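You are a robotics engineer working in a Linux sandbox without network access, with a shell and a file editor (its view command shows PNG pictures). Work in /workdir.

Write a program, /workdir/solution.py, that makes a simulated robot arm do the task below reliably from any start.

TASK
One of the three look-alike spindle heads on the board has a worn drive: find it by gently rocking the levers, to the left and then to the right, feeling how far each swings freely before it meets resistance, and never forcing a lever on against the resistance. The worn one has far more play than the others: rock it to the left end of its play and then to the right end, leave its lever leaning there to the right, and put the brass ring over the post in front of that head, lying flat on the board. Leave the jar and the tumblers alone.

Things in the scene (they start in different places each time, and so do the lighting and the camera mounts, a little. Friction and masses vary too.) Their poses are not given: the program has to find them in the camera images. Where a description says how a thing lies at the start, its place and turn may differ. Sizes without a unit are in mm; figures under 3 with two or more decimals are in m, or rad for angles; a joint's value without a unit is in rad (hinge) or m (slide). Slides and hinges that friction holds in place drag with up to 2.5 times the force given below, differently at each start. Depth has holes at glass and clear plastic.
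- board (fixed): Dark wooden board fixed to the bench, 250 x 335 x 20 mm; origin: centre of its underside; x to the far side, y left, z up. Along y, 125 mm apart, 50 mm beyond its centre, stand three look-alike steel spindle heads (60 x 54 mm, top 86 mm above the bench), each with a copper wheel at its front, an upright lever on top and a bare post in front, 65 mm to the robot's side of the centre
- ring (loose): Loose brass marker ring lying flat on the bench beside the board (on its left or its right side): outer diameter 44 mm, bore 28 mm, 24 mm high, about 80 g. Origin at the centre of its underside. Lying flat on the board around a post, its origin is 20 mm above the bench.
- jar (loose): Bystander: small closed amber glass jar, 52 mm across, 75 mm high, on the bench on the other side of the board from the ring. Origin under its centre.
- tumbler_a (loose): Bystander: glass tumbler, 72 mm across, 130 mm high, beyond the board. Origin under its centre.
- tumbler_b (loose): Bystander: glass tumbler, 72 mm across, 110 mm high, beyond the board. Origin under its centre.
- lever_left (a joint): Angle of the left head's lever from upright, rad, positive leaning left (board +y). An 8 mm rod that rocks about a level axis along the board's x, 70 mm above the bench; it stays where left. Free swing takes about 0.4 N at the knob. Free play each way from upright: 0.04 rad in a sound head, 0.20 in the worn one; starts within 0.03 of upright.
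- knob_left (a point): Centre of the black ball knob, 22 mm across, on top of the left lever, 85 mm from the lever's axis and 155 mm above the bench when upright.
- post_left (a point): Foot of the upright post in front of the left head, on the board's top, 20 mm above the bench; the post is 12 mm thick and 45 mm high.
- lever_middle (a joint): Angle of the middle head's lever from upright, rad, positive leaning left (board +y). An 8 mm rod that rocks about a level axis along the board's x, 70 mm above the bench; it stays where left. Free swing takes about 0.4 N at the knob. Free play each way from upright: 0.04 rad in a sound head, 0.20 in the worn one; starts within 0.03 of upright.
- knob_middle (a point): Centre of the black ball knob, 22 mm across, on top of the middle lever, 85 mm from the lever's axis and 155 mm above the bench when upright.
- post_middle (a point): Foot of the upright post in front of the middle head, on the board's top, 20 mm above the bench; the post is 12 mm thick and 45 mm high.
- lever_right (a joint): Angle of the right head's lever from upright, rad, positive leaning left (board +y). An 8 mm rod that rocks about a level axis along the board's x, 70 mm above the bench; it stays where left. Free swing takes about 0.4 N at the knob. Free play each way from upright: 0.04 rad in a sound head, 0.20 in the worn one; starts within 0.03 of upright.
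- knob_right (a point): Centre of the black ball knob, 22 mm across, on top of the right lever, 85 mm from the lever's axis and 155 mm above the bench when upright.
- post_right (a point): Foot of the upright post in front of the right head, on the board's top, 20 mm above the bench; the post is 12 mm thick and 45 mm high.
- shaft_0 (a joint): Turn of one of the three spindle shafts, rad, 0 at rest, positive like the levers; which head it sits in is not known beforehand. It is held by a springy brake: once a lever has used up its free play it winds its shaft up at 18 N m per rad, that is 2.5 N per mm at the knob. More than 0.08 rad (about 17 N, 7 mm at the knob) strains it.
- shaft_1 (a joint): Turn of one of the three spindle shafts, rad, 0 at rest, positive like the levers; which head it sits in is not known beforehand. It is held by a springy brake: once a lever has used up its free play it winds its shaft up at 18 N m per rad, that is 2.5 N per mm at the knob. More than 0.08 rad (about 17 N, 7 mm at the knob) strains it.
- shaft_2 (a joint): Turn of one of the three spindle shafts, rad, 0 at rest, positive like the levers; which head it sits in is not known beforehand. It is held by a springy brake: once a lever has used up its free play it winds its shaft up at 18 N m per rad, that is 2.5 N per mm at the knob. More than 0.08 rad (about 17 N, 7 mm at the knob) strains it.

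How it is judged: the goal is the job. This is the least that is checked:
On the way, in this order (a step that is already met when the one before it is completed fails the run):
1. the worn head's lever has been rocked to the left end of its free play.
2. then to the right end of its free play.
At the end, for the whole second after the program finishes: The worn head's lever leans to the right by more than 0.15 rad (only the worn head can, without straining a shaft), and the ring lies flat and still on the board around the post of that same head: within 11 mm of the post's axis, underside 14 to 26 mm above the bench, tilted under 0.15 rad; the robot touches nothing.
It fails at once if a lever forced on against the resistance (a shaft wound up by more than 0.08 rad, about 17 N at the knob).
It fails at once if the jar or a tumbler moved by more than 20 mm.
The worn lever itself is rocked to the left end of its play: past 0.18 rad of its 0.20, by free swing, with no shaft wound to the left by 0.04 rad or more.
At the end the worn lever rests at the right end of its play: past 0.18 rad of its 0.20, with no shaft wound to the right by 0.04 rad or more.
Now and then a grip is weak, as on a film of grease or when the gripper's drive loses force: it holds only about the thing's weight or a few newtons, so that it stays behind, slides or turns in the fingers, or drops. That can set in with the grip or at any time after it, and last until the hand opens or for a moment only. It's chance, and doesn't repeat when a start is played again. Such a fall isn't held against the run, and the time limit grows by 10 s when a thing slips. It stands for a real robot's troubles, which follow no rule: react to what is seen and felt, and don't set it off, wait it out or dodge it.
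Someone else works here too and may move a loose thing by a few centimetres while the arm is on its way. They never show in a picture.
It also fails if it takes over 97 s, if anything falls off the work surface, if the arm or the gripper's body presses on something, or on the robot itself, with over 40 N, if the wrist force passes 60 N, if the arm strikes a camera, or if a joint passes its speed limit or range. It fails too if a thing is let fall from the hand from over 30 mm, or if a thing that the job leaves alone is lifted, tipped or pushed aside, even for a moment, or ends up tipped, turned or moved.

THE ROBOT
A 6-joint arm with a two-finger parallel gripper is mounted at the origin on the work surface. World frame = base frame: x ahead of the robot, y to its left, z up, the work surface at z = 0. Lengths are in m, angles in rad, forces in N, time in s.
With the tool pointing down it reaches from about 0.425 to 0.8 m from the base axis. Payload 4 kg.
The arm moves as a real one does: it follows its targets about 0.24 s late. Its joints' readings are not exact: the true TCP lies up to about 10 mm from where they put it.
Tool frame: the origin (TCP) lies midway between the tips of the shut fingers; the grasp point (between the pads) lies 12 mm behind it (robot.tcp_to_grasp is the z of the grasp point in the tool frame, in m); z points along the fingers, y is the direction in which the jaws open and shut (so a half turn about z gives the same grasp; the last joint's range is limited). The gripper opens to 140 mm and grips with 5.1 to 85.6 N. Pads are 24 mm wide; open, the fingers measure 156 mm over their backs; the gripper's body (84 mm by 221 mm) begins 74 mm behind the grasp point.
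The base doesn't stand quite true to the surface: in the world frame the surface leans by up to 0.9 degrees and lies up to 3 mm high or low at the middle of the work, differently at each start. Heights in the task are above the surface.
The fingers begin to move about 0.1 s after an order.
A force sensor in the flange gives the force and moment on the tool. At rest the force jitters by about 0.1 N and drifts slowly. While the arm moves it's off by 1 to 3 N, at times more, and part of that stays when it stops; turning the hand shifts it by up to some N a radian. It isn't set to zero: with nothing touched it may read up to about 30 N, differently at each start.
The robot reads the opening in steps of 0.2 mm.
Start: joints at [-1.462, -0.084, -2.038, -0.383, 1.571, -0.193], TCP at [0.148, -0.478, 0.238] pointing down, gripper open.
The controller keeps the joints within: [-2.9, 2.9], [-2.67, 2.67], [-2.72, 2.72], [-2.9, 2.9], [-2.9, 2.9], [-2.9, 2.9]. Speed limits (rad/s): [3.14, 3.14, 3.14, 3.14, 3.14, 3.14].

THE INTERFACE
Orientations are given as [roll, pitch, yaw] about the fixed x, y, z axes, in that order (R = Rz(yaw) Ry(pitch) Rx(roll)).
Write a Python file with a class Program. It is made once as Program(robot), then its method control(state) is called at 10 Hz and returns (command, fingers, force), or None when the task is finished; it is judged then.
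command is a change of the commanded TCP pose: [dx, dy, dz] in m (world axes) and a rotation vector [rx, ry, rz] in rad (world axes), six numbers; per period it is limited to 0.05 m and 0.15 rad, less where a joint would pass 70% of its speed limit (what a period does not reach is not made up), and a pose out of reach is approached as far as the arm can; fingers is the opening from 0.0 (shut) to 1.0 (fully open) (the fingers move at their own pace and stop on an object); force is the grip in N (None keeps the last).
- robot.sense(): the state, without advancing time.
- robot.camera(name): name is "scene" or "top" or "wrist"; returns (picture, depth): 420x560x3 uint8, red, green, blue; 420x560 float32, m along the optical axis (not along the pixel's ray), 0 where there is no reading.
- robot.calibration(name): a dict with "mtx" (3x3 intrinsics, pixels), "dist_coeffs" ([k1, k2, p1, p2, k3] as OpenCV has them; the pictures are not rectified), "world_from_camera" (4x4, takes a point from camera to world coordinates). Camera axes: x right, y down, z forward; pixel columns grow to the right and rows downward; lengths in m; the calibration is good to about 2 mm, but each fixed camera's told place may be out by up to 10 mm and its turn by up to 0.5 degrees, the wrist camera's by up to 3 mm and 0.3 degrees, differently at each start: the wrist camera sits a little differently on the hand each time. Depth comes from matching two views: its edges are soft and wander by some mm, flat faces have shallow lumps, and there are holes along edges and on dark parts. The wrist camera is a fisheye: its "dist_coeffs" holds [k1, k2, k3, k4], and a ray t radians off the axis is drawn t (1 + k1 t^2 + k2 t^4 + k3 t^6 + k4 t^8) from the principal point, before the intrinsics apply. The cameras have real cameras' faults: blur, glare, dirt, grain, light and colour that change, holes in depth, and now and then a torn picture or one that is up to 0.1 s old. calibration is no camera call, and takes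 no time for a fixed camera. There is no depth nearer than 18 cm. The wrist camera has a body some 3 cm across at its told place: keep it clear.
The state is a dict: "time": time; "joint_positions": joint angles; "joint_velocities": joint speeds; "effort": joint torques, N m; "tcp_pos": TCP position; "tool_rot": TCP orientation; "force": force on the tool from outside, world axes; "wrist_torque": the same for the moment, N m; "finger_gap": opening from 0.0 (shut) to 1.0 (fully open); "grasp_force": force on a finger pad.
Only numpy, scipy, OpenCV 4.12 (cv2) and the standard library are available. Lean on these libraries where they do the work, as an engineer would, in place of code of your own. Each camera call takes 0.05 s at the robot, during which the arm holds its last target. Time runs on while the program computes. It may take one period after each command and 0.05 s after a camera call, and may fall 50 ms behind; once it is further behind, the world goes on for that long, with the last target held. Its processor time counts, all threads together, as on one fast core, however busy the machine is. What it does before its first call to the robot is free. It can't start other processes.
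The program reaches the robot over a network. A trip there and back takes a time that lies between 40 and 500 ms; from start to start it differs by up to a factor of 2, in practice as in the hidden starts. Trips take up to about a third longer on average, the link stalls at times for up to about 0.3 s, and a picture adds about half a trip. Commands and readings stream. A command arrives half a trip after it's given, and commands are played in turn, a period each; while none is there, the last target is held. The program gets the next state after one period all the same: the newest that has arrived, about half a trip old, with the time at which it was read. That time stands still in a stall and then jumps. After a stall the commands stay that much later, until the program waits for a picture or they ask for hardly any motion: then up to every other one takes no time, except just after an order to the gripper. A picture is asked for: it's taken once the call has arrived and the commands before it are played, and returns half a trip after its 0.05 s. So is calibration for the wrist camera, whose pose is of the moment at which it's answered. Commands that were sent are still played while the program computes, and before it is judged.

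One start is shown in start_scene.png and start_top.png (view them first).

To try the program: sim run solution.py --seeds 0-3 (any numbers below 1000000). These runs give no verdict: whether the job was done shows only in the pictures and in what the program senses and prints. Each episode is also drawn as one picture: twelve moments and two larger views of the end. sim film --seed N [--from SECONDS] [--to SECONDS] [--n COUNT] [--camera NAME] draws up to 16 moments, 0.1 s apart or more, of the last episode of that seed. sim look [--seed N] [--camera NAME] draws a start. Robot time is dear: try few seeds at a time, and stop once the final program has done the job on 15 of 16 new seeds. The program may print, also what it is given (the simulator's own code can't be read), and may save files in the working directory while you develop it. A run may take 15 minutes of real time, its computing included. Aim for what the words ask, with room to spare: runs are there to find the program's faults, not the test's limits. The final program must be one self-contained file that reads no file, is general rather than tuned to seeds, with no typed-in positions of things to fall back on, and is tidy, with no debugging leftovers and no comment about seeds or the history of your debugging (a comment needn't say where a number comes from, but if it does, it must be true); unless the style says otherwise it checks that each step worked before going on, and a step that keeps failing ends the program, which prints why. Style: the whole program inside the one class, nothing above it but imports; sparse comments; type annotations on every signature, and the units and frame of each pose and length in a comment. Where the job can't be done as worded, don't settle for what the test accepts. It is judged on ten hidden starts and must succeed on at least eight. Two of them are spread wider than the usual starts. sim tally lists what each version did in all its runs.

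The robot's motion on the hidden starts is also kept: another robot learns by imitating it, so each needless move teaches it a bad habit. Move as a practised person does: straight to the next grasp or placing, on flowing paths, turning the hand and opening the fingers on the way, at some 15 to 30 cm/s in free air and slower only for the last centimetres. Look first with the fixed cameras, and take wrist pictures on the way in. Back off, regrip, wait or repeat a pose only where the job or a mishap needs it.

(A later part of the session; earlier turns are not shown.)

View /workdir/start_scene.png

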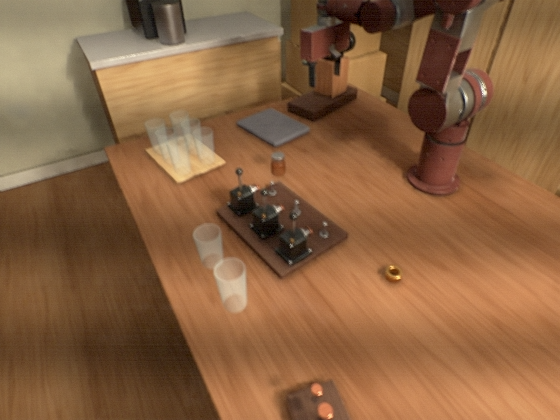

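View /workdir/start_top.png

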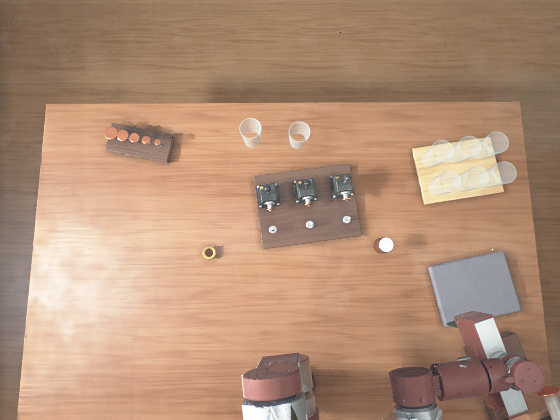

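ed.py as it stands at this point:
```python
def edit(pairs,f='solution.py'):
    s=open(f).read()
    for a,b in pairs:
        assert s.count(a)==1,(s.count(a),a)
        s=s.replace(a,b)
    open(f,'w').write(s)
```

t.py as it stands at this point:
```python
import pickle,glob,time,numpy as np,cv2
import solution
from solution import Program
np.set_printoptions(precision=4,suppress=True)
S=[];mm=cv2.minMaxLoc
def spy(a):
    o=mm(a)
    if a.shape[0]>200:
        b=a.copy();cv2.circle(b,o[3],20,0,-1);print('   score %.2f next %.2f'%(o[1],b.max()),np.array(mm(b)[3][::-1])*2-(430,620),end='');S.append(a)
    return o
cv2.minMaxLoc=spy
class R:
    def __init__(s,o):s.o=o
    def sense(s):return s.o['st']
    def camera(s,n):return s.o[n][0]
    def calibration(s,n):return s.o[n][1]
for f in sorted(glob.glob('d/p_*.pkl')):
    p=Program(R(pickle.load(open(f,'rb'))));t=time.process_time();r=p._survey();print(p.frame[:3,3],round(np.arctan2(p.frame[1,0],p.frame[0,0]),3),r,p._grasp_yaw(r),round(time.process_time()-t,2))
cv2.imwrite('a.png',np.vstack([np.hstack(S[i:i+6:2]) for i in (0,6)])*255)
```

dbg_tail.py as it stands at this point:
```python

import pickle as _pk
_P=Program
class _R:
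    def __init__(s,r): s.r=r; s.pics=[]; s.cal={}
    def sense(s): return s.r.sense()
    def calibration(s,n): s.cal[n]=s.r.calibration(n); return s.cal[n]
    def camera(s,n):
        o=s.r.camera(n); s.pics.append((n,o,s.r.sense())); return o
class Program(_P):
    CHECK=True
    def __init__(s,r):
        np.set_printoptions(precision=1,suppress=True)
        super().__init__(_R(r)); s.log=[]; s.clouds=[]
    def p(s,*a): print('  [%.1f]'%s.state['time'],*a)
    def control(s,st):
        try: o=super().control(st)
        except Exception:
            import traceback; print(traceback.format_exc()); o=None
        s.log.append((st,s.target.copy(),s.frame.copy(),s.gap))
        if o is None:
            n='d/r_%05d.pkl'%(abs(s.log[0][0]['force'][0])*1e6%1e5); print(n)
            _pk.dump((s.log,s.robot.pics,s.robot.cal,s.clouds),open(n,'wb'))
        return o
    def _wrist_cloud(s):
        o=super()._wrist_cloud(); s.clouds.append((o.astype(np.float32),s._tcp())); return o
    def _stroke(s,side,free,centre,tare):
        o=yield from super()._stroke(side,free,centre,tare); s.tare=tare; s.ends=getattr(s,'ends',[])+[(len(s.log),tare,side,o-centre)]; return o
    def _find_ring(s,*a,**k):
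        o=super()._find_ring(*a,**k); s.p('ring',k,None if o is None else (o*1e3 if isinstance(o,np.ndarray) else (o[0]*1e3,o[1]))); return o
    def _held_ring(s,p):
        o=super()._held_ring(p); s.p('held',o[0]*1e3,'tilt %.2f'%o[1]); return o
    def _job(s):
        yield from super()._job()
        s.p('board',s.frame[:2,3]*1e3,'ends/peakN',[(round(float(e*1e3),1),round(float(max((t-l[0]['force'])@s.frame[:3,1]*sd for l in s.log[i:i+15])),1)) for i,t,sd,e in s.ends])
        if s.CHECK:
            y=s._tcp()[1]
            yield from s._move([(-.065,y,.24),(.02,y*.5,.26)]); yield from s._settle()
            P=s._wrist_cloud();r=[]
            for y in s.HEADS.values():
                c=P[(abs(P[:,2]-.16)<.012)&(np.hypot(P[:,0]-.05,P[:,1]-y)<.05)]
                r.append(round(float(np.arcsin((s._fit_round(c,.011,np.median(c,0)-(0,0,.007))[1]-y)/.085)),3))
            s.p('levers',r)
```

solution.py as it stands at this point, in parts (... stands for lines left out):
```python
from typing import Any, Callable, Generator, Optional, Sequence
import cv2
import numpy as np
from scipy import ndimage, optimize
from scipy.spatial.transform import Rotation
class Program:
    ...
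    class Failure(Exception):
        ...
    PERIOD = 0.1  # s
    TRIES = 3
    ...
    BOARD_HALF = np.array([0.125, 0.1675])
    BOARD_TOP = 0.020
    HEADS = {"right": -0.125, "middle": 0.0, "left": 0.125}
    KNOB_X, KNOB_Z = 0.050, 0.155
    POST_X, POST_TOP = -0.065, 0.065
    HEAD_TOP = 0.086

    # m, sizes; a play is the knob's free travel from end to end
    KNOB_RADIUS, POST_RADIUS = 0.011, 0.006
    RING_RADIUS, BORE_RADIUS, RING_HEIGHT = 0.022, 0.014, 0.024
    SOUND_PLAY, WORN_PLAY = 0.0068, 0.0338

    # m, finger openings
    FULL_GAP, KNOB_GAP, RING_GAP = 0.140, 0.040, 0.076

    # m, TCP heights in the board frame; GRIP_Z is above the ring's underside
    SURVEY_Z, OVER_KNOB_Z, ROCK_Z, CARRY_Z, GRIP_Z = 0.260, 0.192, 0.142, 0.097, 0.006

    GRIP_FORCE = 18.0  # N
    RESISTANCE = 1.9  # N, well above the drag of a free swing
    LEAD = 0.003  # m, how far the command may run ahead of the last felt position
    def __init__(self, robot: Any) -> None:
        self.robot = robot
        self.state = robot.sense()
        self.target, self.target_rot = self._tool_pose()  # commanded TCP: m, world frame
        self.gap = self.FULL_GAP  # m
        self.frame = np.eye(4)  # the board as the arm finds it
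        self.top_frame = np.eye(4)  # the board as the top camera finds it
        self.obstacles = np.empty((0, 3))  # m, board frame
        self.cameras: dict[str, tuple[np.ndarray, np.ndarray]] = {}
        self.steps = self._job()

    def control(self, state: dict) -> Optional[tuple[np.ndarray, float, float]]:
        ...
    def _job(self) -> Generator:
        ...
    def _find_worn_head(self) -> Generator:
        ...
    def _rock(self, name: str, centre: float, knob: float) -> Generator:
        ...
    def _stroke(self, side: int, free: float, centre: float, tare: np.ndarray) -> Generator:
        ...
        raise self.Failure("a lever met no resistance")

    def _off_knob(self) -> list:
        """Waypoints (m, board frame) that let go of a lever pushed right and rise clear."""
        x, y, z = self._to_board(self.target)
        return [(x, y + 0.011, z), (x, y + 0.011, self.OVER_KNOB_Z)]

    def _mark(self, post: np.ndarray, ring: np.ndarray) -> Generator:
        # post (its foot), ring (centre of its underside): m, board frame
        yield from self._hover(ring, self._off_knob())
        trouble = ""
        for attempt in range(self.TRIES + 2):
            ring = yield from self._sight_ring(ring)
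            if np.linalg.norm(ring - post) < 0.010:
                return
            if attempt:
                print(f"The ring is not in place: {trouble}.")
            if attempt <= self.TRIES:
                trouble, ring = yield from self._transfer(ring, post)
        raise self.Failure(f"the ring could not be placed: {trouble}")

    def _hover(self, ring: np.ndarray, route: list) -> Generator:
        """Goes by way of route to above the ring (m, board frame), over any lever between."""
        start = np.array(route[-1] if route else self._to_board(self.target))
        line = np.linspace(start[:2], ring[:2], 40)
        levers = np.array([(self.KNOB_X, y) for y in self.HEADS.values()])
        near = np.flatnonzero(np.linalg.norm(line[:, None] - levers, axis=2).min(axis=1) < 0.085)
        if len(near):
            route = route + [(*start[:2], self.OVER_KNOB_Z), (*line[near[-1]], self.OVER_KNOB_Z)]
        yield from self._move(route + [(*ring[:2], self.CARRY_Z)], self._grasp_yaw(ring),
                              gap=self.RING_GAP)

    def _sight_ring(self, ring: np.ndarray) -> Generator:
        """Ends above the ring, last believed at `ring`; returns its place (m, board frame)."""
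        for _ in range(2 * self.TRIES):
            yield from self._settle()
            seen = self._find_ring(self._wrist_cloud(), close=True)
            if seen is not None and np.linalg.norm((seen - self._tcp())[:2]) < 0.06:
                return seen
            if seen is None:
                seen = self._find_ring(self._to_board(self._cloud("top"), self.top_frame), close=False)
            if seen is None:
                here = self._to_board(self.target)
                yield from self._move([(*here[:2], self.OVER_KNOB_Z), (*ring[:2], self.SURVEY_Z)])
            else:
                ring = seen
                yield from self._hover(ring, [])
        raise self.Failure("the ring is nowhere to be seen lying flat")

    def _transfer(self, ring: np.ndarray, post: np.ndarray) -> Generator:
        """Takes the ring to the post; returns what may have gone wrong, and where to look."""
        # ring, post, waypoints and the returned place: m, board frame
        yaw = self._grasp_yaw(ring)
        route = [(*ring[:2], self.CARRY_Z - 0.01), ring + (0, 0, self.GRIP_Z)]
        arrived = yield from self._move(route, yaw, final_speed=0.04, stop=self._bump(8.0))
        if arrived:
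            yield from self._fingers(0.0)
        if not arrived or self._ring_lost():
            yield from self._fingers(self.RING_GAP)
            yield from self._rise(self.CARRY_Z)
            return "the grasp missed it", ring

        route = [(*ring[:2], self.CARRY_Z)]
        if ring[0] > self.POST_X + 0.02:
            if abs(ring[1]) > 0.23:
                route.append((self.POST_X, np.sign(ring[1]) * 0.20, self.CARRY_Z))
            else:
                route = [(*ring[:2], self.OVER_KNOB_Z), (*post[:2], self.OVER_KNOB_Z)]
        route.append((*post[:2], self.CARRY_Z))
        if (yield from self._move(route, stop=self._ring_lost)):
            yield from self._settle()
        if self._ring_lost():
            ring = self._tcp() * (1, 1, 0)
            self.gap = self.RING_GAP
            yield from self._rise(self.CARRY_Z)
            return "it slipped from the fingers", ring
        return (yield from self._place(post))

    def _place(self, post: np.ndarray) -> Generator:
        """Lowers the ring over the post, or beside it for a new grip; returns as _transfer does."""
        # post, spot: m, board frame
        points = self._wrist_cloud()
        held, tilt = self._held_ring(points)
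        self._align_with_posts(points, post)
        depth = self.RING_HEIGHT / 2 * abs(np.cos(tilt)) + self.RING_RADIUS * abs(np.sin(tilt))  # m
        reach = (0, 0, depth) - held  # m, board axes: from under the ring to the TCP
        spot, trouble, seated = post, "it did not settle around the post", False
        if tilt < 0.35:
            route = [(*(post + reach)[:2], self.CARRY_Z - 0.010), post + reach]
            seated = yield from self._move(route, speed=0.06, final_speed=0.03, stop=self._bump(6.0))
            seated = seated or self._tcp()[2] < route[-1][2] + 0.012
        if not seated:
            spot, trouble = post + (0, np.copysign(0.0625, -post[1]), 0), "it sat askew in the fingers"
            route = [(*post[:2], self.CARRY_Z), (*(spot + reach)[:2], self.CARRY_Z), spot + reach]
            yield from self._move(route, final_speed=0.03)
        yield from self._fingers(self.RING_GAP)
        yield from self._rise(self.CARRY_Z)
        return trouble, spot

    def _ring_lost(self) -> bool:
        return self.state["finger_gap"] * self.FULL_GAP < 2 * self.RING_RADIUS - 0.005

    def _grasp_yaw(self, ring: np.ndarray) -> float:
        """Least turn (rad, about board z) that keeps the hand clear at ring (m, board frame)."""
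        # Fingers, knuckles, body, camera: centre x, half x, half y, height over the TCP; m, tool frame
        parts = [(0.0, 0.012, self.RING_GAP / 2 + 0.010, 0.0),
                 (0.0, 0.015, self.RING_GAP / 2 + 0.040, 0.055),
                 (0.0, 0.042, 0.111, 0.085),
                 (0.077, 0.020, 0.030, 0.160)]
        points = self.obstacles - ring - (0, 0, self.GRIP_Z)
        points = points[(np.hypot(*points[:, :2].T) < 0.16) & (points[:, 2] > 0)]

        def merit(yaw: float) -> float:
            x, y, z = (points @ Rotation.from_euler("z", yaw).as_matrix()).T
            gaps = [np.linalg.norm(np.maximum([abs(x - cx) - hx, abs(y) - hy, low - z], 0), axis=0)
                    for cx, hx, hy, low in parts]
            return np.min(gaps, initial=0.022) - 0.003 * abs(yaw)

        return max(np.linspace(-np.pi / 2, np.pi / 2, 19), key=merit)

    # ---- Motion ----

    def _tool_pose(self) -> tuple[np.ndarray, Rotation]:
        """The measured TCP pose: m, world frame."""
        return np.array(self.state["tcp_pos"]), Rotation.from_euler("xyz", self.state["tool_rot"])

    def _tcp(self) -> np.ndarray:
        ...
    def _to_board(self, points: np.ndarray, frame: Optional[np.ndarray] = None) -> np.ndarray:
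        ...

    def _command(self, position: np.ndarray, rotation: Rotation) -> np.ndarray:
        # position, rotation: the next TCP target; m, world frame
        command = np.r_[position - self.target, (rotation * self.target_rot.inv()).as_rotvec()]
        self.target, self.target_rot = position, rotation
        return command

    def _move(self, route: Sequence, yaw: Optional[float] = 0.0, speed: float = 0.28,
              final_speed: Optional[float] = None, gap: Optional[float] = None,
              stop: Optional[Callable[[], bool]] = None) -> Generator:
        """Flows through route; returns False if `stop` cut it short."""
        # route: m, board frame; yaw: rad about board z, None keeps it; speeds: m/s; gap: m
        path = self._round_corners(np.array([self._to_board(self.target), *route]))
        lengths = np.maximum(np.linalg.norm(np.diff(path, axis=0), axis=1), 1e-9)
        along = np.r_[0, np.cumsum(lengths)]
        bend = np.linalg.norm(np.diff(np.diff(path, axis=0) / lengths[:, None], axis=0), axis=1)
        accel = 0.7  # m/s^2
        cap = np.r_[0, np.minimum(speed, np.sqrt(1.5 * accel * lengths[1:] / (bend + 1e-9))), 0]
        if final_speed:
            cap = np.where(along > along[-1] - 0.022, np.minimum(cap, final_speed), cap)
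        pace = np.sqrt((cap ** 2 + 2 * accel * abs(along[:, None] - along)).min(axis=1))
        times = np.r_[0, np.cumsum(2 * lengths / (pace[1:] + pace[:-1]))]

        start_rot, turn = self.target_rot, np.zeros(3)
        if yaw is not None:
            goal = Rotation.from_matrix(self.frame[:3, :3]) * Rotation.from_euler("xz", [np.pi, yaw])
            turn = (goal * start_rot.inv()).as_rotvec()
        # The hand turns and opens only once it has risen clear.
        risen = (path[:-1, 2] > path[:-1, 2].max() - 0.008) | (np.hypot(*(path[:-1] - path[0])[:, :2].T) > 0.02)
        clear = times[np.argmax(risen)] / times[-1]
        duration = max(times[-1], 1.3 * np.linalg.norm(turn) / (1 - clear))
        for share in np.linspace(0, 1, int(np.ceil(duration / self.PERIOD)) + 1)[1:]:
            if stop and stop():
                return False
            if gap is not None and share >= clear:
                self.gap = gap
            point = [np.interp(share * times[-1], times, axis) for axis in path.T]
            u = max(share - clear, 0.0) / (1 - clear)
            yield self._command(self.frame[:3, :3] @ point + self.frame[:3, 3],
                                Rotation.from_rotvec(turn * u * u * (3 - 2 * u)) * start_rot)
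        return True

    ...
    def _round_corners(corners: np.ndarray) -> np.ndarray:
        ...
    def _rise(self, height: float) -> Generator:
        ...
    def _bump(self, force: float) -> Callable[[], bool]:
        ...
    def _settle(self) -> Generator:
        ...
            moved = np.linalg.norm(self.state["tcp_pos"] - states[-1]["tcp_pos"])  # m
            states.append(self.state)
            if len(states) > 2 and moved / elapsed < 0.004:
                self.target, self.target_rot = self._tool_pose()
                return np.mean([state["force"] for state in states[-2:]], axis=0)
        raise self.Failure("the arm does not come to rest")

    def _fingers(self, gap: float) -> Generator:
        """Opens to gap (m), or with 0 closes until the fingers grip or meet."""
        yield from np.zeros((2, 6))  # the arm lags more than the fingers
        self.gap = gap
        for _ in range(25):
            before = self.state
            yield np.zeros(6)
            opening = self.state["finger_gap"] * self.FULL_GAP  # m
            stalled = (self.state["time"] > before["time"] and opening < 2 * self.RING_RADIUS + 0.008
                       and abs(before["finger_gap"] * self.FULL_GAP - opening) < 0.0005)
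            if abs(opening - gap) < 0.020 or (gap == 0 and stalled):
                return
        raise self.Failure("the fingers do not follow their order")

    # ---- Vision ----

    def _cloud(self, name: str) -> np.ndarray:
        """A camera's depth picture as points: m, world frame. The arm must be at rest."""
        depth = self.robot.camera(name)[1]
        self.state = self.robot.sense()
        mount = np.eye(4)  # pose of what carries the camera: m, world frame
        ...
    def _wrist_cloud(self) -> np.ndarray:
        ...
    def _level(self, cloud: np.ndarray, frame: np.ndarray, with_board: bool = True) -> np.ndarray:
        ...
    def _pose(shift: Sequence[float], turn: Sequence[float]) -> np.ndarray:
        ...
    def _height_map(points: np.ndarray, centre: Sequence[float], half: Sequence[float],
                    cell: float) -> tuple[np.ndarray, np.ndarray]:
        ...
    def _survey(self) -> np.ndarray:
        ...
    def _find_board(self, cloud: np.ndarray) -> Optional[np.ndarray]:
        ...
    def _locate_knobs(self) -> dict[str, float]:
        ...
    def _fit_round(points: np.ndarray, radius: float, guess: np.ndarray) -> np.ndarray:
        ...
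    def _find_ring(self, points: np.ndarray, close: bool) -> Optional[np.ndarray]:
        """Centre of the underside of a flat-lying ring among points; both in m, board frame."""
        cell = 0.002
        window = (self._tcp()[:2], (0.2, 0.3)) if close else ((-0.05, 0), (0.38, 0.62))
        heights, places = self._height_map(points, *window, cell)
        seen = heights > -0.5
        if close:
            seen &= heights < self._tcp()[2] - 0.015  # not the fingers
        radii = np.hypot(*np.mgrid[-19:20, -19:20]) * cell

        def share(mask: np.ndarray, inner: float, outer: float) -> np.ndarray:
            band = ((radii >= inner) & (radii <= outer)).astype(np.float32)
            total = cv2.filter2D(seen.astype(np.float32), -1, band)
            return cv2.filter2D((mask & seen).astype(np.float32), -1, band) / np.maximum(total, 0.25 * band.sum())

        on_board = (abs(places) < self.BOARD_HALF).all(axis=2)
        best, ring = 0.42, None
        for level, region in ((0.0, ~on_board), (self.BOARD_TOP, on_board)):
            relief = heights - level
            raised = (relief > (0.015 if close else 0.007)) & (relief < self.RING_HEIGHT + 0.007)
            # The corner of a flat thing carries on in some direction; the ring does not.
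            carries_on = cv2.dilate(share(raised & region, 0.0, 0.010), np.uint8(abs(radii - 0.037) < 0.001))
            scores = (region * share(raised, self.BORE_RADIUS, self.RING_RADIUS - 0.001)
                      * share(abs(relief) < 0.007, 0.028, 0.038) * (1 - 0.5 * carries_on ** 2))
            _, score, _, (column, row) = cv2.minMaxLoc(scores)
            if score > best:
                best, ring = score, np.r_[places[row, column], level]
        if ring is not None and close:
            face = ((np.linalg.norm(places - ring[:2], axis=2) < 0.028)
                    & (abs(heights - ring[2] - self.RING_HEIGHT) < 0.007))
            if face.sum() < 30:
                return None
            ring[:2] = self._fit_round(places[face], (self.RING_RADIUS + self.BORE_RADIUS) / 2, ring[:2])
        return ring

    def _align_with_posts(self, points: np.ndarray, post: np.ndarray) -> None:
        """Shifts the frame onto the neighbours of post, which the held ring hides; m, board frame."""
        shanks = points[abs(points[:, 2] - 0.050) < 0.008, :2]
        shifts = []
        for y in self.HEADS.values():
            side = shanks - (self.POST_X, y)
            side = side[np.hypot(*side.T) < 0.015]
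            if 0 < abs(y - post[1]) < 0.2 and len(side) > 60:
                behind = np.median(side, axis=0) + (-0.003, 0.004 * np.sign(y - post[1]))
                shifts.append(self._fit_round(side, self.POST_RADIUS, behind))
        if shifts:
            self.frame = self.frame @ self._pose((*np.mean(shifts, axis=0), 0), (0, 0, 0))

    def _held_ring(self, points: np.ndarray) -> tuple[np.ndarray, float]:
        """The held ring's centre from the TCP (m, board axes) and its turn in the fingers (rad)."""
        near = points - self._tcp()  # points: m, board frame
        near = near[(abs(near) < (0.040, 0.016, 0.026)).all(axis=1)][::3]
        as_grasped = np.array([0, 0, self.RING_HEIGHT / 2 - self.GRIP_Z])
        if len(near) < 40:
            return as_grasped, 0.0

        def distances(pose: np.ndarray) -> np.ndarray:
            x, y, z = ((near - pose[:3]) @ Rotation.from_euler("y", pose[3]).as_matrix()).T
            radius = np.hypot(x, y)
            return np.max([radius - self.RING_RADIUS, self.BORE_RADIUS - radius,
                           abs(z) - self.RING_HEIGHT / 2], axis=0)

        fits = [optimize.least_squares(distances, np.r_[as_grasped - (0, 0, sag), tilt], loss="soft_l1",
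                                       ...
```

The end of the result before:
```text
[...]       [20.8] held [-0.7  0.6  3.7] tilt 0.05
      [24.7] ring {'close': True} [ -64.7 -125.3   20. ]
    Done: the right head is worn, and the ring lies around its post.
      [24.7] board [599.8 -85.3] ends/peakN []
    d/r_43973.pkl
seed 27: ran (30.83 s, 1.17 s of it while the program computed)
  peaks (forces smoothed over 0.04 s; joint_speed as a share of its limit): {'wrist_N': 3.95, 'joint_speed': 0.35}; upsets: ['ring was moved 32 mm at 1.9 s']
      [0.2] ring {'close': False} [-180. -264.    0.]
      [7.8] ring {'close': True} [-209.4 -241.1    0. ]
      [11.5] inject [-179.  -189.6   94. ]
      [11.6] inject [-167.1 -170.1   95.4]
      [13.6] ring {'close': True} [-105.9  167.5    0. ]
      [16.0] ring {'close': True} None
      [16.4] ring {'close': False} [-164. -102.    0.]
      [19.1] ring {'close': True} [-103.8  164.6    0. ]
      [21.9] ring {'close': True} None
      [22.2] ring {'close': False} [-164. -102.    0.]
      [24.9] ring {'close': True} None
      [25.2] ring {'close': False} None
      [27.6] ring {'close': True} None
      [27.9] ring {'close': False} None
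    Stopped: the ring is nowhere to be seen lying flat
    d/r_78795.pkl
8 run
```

```bash
cd /workdir; python3 - <<'E'
import pickle,cv2,numpy as np
w=[]
for n,ix in(('78795',(2,3,4,5)),('75980',(2,)),('31979',(2,))):
    log,pics,*_=pickle.load(open('d/r_%s.pkl'%n,'rb'));p=[p for p in pics if p[0]=='wrist'];w+=[p[i] for i in ix]
    print(n,min(np.hypot(*l[0]['tcp_pos'][:2]) for l in log),np.abs([l[0]['joint_positions'] for l in log]).max(0))
rows=[]
for i in(0,3):
    rows.append(np.hstack([p[1][0][:350,:,::-1] for p in w[i:i+3]]))
    rows.append(np.hstack([cv2.applyColorMap(np.clip((p[1][1][:350]-.15)/.2*255,0,255).astype(np.uint8),cv2.COLORMAP_TURBO) for p in w[i:i+3]]))
cv2.imwrite('b.png',np.vstack(rows))
E
```

View /workdir/b.png

```text
78795 0.43673160362340235 [1.46237818 0.54213692 2.47878107 1.41907842 1.58906035 0.80342552]
75980 0.437079483102042 [1.46249206 0.49978437 2.48633448 1.43149004 1.57402647 0.98098856]
31979 0.38705820054101314 [1.46236143 0.52582599 2.66228982 1.60573417 1.59419657 1.01883569]
```

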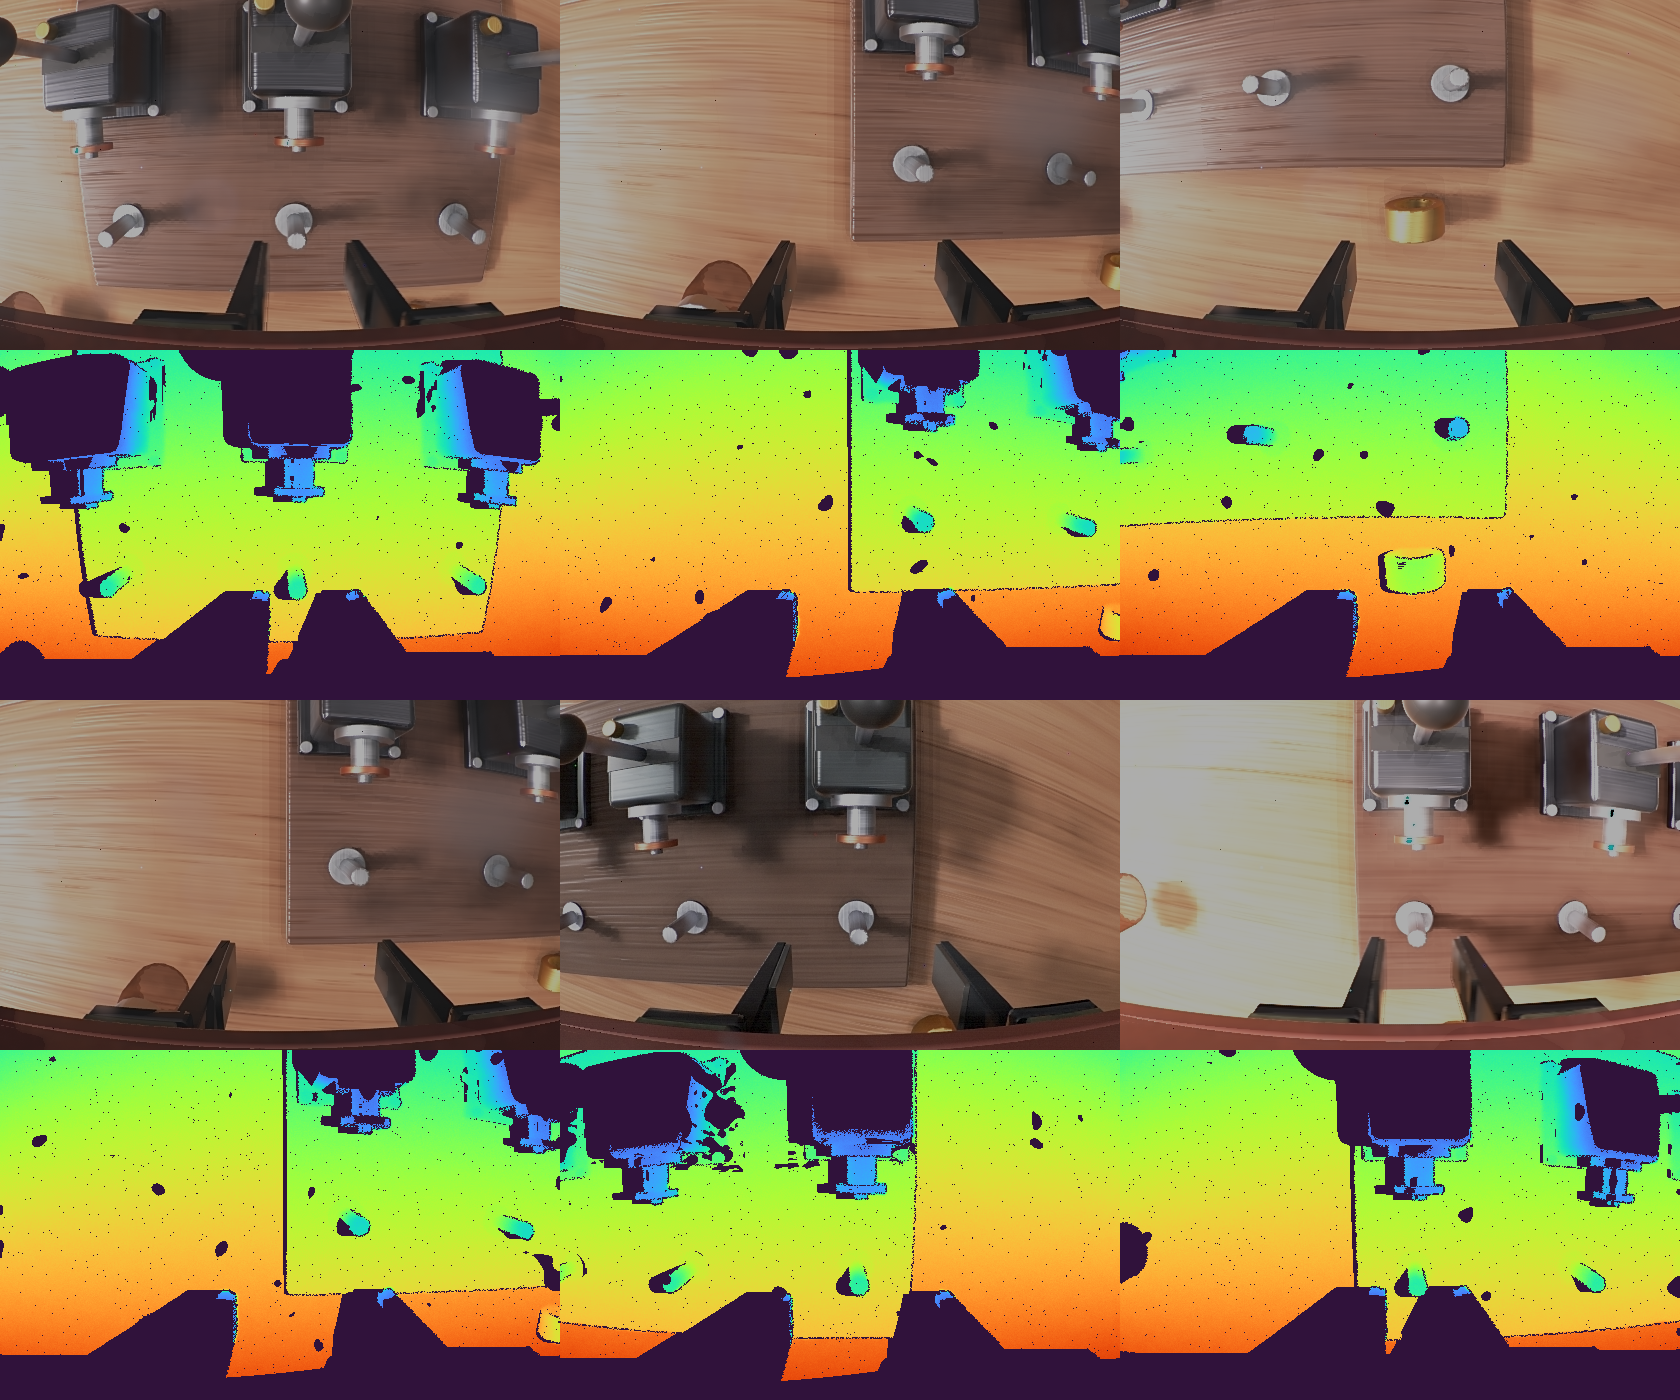

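```bash
cd /workdir; python3 - <<'E'
from ed import edit
s=open('solution.py').read()
def span(a,b):
    i=s.index(a);return s[i:s.index(b,i)] if b else s[i:]
edit([
("FULL_GAP, KNOB_GAP, RING_GAP = 0.140, 0.040, 0.076","FULL_GAP, KNOB_GAP, RING_GAP, GRIP_GAP = 0.140, 0.040, 0.076, 0.032"),
(span("    def _mark(","    def _hover("),'''    def _mark(self, post: np.ndarray, ring: np.ndarray) -> Generator:
        """Brings the ring to the post until the wrist camera shows it lying flat around it."""
        # post (its foot), ring (the surface under its centre): m, board frame
        yield from self._hover(ring, self._off_knob())
        trouble = ""
        for tries_left in range(2 * self.TRIES, -1, -1):
            ring, axis = yield from self._sight_ring(ring)
            if np.linalg.norm(ring - post) < 0.010 and abs(axis[2]) > np.cos(0.15):
                return
            if trouble:
                print(f"The ring is not in place: {trouble}.")
            if not tries_left:
                raise self.Failure(f"the ring could not be placed: {trouble}")
            if abs(axis[2]) < 0.5:
                trouble, ring = yield from self._topple(ring, axis)
            else:
                trouble, ring = yield from self._transfer(ring, post)

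'''),
(span("    def _sight_ring(","    def _transfer("),'''    def _sight_ring(self, ring: np.ndarray) -> Generator:
        """Ends above the ring, expected at `ring`; returns its place (m) and axis, board frame."""
        for _ in range(2 * self.TRIES):
            yield from self._settle()
            points = self._wrist_cloud()
            seen = self._find_ring(points, close=True)
            if seen is not None and np.linalg.norm((seen - self._tcp())[:2]) < 0.06:
                return self._resting_ring(points, seen)
            if seen is None:
                seen = self._find_ring(self._to_board(self._cloud("top"), self.top_frame), close=False)
            if seen is None:
                # The hand may be hiding it: look from higher up, nearer the robot.
                here = self._to_board(self.target)
                yield from self._move([(*here[:2], max(here[2], self.OVER_KNOB_Z)),
                                       (-self.BOARD_HALF[0], ring[1], self.SURVEY_Z)])
            else:
                ring = seen
                yield from self._hover(ring, [])
        raise self.Failure("the ring is nowhere to be seen")

    def _topple(self, ring: np.ndarray, axis: np.ndarray) -> Generator:
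        """Tips a ring that stands on its rim over with the fingertips; returns as _transfer does."""
        # ring, stroke: m, board frame; axis: unit vector, board frame
        options = []
        for sign in (1, -1):
            ahead = sign * np.r_[axis[:2], 0] / np.hypot(*axis[:2])
            stroke = [ring + along * ahead + (0, 0, z)
                      for along, z in ((-0.034, 0.034), (-0.022, 0.034), (-0.012, 0.039), (0.008, 0.042))]
            landing = ring + 0.034 * ahead
            room = np.hypot(*(self.obstacles[self.obstacles[:, 2] > ring[2] + 0.01] - landing)[:, :2].T).min()
            for yaw in np.arctan2(ahead[1], ahead[0]) % (np.pi / 2) - np.array([0, np.pi / 2]):
                clearance = min(self._clearance(point, yaw, 0.0) for point in stroke)
                options.append((clearance + 0.2 * min(room, 0.03) - 0.003 * abs(yaw), yaw, stroke, landing))
        _, yaw, stroke, landing = max(options, key=lambda option: option[0])
        yield from self._move([(*stroke[0][:2], self.CARRY_Z)], yaw, gap=0.0)
        yield from self._move(stroke, yaw, speed=0.05, stop=self._bump(6.0))
        yield from self._hover(landing, [(*self._to_board(self.target)[:2], self.CARRY_Z)])
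        return "it stood on its rim", landing

'''),
("""        yaw = self._grasp_yaw(ring)
        route = [""","""        yaw = self.yaw
        if self._clearance(ring + (0, 0, self.GRIP_Z), yaw, self.RING_GAP) < 0.012:
            yaw = self._grasp_yaw(ring)
        if yaw != self.yaw:
            yield from self._move([(*ring[:2], self.CARRY_Z)], yaw)
        route = ["""),
("            yield from self._fingers(0.0)","            yield from self._fingers(self.GRIP_GAP)"),
("        self.gap = self.FULL_GAP  # m\n","        self.yaw = 0.0  # rad, the hand's turn about board z\n        self.gap = self.FULL_GAP  # m\n"),
("""            self.gap = self.RING_GAP
            yield from self._rise(self.CARRY_Z)
            return "it slipped""","""            yield from self._fingers(self.RING_GAP)
            yield from self._rise(self.CARRY_Z)
            return "it slipped"""),
(span("            seated = yield from","        if not seated"),'''            bump = self._bump(6.0)
            seated = yield from self._move(route, speed=0.05, final_speed=0.03,
                                           stop=lambda: bump() or self._ring_lost())
            seated = seated or self._ring_lost() or self._tcp()[2] < route[-1][2] + 0.012
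'''),
("< 2 * self.RING_RADIUS - 0.005","< self.GRIP_GAP + 0.004"),
(span("        # Fingers, knuckles","    # ---- Motion"),'''        grasp = ring + (0, 0, self.GRIP_Z)
        return max(np.linspace(-np.pi / 2, np.pi / 2, 19),
                   key=lambda yaw: self._clearance(grasp, yaw, self.RING_GAP) - 0.003 * abs(yaw))

    def _clearance(self, tcp: np.ndarray, yaw: float, gap: float) -> float:
        """Room around the hand (m, capped) at tcp (m, board frame), yaw (rad) and opening gap (m)."""
        # Fingers, knuckles, body, camera: centre x, half x, half y, height over the TCP; m, tool frame
        parts = [(0.0, 0.012, gap / 2 + 0.010, 0.0),
                 (0.0, 0.015, gap / 2 + 0.040, 0.055),
                 (0.0, 0.042, 0.111, 0.085),
                 (0.077, 0.020, 0.030, 0.160)]
        points = self.obstacles - tcp
        points = points[(np.hypot(*points[:, :2].T) < 0.16) & (points[:, 2] > 0)]
        x, y, z = (points @ Rotation.from_euler("z", yaw).as_matrix()).T
        return np.min([np.linalg.norm(np.maximum([abs(x - cx) - hx, abs(y) - hy, low - z], 0), axis=0)
                       for cx, hx, hy, low in parts], initial=0.022)

'''),
("yaw: Optional[float] = 0.0, speed","yaw: float = 0.0, speed"),
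("rad about board z, None keeps it;","rad about board z;"),
(span("        start_rot, turn =","        # The hand turns"),'''        self.yaw, start_rot = yaw, self.target_rot
        goal = Rotation.from_matrix(self.frame[:3, :3]) * Rotation.from_euler("xz", [np.pi, yaw])
        turn = (goal * start_rot.inv()).as_rotvec()
'''),
("yaw=None)","self.yaw)"),
(span("    def _fingers(","    # ---- Vision"),'''    def _fingers(self, gap: float) -> Generator:
        """Moves the fingers to gap (m): until they are off the ring, or have stopped closing."""
        if not self._ring_lost():
            yield from np.zeros((2, 6))  # the arm lags more than the fingers
        self.gap, clear = gap, 2 * self.RING_RADIUS + 0.010  # m
        for _ in range(25):
            before = self.state
            yield np.zeros(6)
            opening = self.state["finger_gap"] * self.FULL_GAP  # m
            stopped = (self.state["time"] > before["time"] + 0.04
                       and abs(before["finger_gap"] * self.FULL_GAP - opening) < 0.0005)
            if min(gap, opening) > clear or (max(gap, opening) < clear and stopped):
                return
        raise self.Failure("the fingers do not follow their order")

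'''),
('''"""Centre of the underside of a flat-lying ring among points; both in m, board frame."""''','''"""The place on bench or board where points show the ring; both in m, board frame."""'''),
(span("        on_board = (abs(places)","    def _align_with_posts"),'''        outside = (abs(places) - self.BOARD_HALF).max(axis=2)  # m from the board's edge
        floor = share((abs(heights) < 0.007) | ((outside < 0.008) & (heights < self.BOARD_TOP + 0.007)),
                      0.028, 0.038)
        off_posts = self._from_posts(places) > 0.016
        best, ring = 0.5, None
        for level, region in ((0.0, outside > 0.010), (self.BOARD_TOP, outside < 0)):
            relief = heights - level
            raised = region & (relief > (0.015 if close else 0.007)) & (relief < 0.05)
            lying = share(raised, self.BORE_RADIUS, self.RING_RADIUS - 0.001)
            standing = share(raised & (relief > 0.028), 0.0, 0.011) * off_posts
            # The corner of a flat thing carries on in some direction; the ring does not.
            carries_on = cv2.dilate(share(raised & off_posts, 0.0, 0.010), np.uint8(abs(radii - 0.037) < 0.001))
            scores = region * np.maximum(lying, standing) * floor * (1 - 0.5 * (level == 0) * carries_on ** 2)
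            _, score, _, (column, row) = cv2.minMaxLoc(scores)
            if score > best:
                best, ring = score, np.r_[places[row, column], level]
        return ring

    def _from_posts(self, points: np.ndarray) -> np.ndarray:
        """Level distance (m) of points (m, board frame) from the nearest post."""
        return np.min([np.hypot(points[..., 0] - self.POST_X, points[..., 1] - y)
                       for y in self.HEADS.values()], axis=0)

    def _resting_ring(self, points: np.ndarray, place: np.ndarray) -> tuple[np.ndarray, np.ndarray]:
        """The ring's refined place (m) and its axis, from points (m); all in the board frame."""
        near = points[(np.hypot(*(points - place)[:, :2].T) < 0.030) & (points[:, 2] < place[2] + 0.05)]
        floor = self.BOARD_TOP * (abs(near[:, :2]) < self.BOARD_HALF + 0.004).all(axis=1)
        near = near[(near[:, 2] > floor + 0.012) & (self._from_posts(near) > 0.010)]
        starts = [(place + (0, 0, self.RING_HEIGHT / 2), (0, 0, 1))]
        starts += [(place + (0, 0, self.RING_RADIUS), (np.cos(a), np.sin(a), 0)) for a in np.arange(4) * np.pi / 4]
        centre, axis = self._fit_ring(near[::4], starts)
        return np.r_[centre[:2], place[2]], axis

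    def _fit_ring(self, points: np.ndarray, starts: list) -> tuple[np.ndarray, np.ndarray]:
        """The ring's centre (m) and axis in the frame of points (m): best of several such starts."""

        def misfit(pose: np.ndarray) -> np.ndarray:
            offsets, size = points - pose[:3], np.linalg.norm(pose[3:])
            along = offsets @ pose[3:] / size
            radius = np.sqrt(np.maximum((offsets ** 2).sum(axis=1) - along ** 2, 0))
            return np.r_[np.max([radius - self.RING_RADIUS, self.BORE_RADIUS - radius,
                                 abs(along) - self.RING_HEIGHT / 2], axis=0), 0.001 * (size - 1)]

        fits = [optimize.least_squares(misfit, np.concatenate(start), loss="soft_l1", f_scale=0.001,
                                       x_scale=(1, 1, 1, 50, 50, 50), max_nfev=15) for start in starts]
        best = min(fits, key=lambda fit: fit.cost).x
        return best[:3], best[3:] / np.linalg.norm(best[3:])

'''),
(span("\n        def distances(",None),'''        centre, axis = self._fit_ring(near, [(as_grasped - (0, 0, sag), (np.sin(tilt), 0, np.cos(tilt)))
                                             for sag in (0.0, 0.010) for tilt in (-0.8, 0.0, 0.8)])
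        return centre, np.arccos(abs(axis[2]))
'''),
])
edit([("    def _held_ring(s,p):","""    def _resting_ring(s,*a):
        o=super()._resting_ring(*a); s.p('rest',o[0]*1e3,'tilt %.2f'%np.arccos(abs(o[1][2]))); return o
    def _held_ring(s,p):""")],'dbg_tail.py')
E
cat > t3.py <<'E'
import pickle,glob,numpy as np,time,cv2
from solution import Program as P
np.set_printoptions(precision=1,suppress=True)
mm=cv2.minMaxLoc;S=[]
def spy(a):
    o=mm(a);b=a.copy();cv2.circle(b,o[3],20,0,-1);S.extend([o[1],b.max()]);return o
cv2.minMaxLoc=spy
p=P.__new__(P)
for f in sorted(glob.glob('d/r_*')):
    print(f[4:9],end=' ')
    for pts,tcp in pickle.load(open(f,'rb'))[3][1:]:
        p._tcp=lambda:tcp;S.clear();r=p._find_ring(pts,True);print('%.2f/%.2f'%tuple(sorted(S)[:1:-1]),end=' ')
        if r is not None:
            c,a=p._resting_ring(pts,r);print(c*1e3,'t%.2f'%np.arccos(abs(a[2])),end='')
        print(' |',end=' ')
    print()
E
OMP_NUM_THREADS=1 python3 t3.py;OMP_NUM_THREADS=1 python3 t.py 2>/dev/null
```

```text
01810 1.00/0.74 [ -24.  -276.1    0. ] t0.01 | 0.58/0.43 [ 34.9 110.2  20. ] t0.29 | 1.00/0.70 [ -65.3 -125.    20. ] t0.01 | 0.96/0.53 [ -64.5 -125.3   20. ] t0.10 | 
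07629 1.00/0.82 [-153.   226.5    0. ] t0.00 | 1.00/0.79 [-152.9  223.6    0. ] t0.01 | 0.59/0.38 [  11.9 -135.9   20. ] t0.16 | 1.00/0.63 [-64.   -0.6  20. ] t0.00 | 1.00/0.43 [-63.4  -1.3  20. ] t0.03 | 
21691 1.00/0.19 [-103.5 -455.6    0. ] t0.00 | 0.49/0.44  | 0.99/0.72 [ -64.8 -124.3   20. ] t0.00 | 0.85/0.41 [ -62.4 -124.3   20. ] t0.17 | 
27316 1.00/0.25 [-202.3 -187.5    0. ] t0.01 | 0.86/0.52 [ -94. -106.   20.] t0.02 | 0.53/0.39 [ 38.4 111.8  20. ] t0.39 | 1.00/0.48 [ -64.4 -125.3   20. ] t0.00 | 
31979 0.99/0.86 [-264.6 -130.5    0. ] t0.01 | 0.43/0.39  | 0.99/0.22 [-186.6   90.2    0. ] t0.01 | 0.44/0.39  | 1.00/0.66 [-64.7 125.2  20. ] t0.00 | 
38189 1.00/0.49 [ -59.2 -246.4    0. ] t0.02 | 0.99/0.90 [ -70.9 -120.2   20. ] t0.01 | 
43973 1.00/0.15 [-129.   398.2    0. ] t0.01 | 1.00/0.64 [-125.1  371.8    0. ] t0.01 | 1.00/0.44 [-125.2  375.     0. ] t0.00 | 0.55/0.42 [ 39.9 108.   20. ] t0.13 | 1.00/0.88 [ -65.3 -125.2   20. ] t0.01 | 
47845 1.00/0.31 [-55.7 305.5   0. ] t0.01 | 0.43/0.37  | 1.00/0.38 [ -64.9 -125.5   20. ] t0.00 | 0.93/0.53 [ -63.3 -126.3   20. ] t0.09 | 
49947 0.96/0.80 [ 70.7 403.    0. ] t0.01 | 0.49/0.36  | 0.99/0.42 [-65.2  -1.   20. ] t0.01 | 0.99/0.38 [-64.8  -0.4  20. ] t0.01 | 
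60533 0.98/0.68 [-176.1  476.3    0. ] t0.01 | 0.63/0.60 [-139.1  283.9    0. ] t0.04 | 1.00/0.58 [-138.9  285.3    0. ] t0.00 | 0.43/0.35  | 1.00/0.46 [-64.5 124.3  20. ] t0.01 | 
63137 1.00/0.79 [ -23.3 -290.1    0. ] t0.01 | 1.00/0.86 [ -23.8 -287.8    0. ] t0.00 | 0.79/0.46 [ 37.6 112.3  20. ] t0.29 | 1.00/0.64 [ -64.4 -124.6   20. ] t0.00 | 0.94/0.51 [ -62.9 -123.5   20. ] t0.13 | 
64836 1.00/0.31 [ -62.4 -243.8    0. ] t0.00 | 0.52/0.43 [38.3 96.  20. ] t1.12 | 1.00/0.73 [ -64.6 -124.9   20. ] t0.00 | 0.86/0.41 [ -64.3 -124.2   20. ] t0.13 | 
66715 1.00/0.29 [-165.8  218.7    0. ] t0.01 | 1.00/0.51 [127.  385.2   0. ] t0.24 | 1.00/0.99 [127.6 372.2   0. ] t1.52 | 0.95/0.37 [-64.9 125.7  20. ] t0.65 | 
75980 0.98/0.95 [-196.7 -211.5    0. ] t0.00 | 0.44/0.34  | 1.00/0.80 [-185.9 -200.7    0. ] t0.00 | 0.64/0.58 [ 33.1 108.8  20. ] t0.37 | 1.00/0.45 [ -64.9 -125.1   20. ] t0.01 | 
78795 0.96/0.74 [-209.6 -240.9    0. ] t0.01 | 0.55/0.35 [  11.3 -134.6   20. ] t0.53 | 0.70/0.40 [-159.7  -98.3    0. ] t1.56 | 1.00/0.50 [-163.3 -100.2    0. ] t1.56 | 0.99/0.56 [-163.7  -91.2    0. ] t1.47 | 1.00/0.46 [-163.  -100.1    0. ] t1.55 | 1.00/0.20 [-163.2 -101.2    0. ] t1.57 | 
88625 1.00/0.12 [-172.3  421.1    0. ] t0.00 | 1.00/0.47 [-148.5  327.3    0. ] t0.02 | 1.00/0.74 [-148.1  330.     0. ] t0.01 | 0.43/0.36  | 0.99/0.51 [-65.5 124.4  20. ] t0.00 | 
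92638 0.99/0.19 [-252.7  449.5    0. ] t0.01 | 0.48/0.45  | 1.00/0.44 [-64.6  -0.9  20. ] t0.00 | 0.98/0.47 [-65.3  -1.5  20. ] t0.02 | 
97831 1.00/0.33 [ -94.3 -395.1    0. ] t0.00 | 0.60/0.48 [116.7 386.3   0. ] t0.66 | 1.00/0.60 [-64.3 124.7  20. ] t0.01 | 0.91/0.42 [-63.3 124.1  20. ] t0.51 | 
98849 1.00/0.46 [-71.2 333.7   0. ] t0.00 | 0.57/0.42 [ 32.5 111.7  20. ] t0.68 | 1.00/0.67 [ -64.8 -125.7   20. ] t0.01 | 0.42/0.41  | 
   score 0.95 next 0.34 [-14 576]   score 0.34 next 0.33 [-46   2][0.535  0.08   0.0141] -0.25 [-0.166  0.216  0.   ] 0.0 0.25
   score 0.87 next 0.37 [324 572]   score 0.46 next 0.33 [  2 128][ 0.5899 -0.015   0.0067] 0.4 [0.08  0.382 0.   ] 0.0 0.25
   score 0.81 next 0.55 [ 260 -500]   score 0.38 next 0.36 [ 80 -20][0.57   0.05   0.0026] -0.1 [-0.046 -0.268  0.   ] 0.17453292519943298 0.25
   score 0.95 next 0.32 [-218  618]   score 0.37 next 0.35 [ 6 -4][ 0.6249  0.055  -0.0018] 0.175 [-0.062  0.3    0.   ] 0.0 0.25
   score 0.83 next 0.35 [ 252 -360]   score 0.43 next 0.39 [ 6 -6][ 0.615  -0.065   0.0003] -0.25 [-0.264  0.44   0.   ] 0.0 0.25
   score 0.85 next 0.31 [ 156 -482]   score 0.35 next 0.34 [6 0][ 0.635   0.025  -0.0012] -0.075 [-0.092 -0.388  0.   ] 0.0 0.24
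   score 0.88 next 0.36 [ -20 -514]   score 0.34 next 0.33 [   6 -132][0.585 0.02  0.004] 0.075 [-0.088 -0.456  0.   ] 0.0 0.25
   score 0.79 next 0.30 [ -38 -410]   score 0.35 next 0.33 [-58 142][ 0.625  -0.11   -0.0076] -0.0 [-0.068  0.332  0.   ] 0.0 0.25
```

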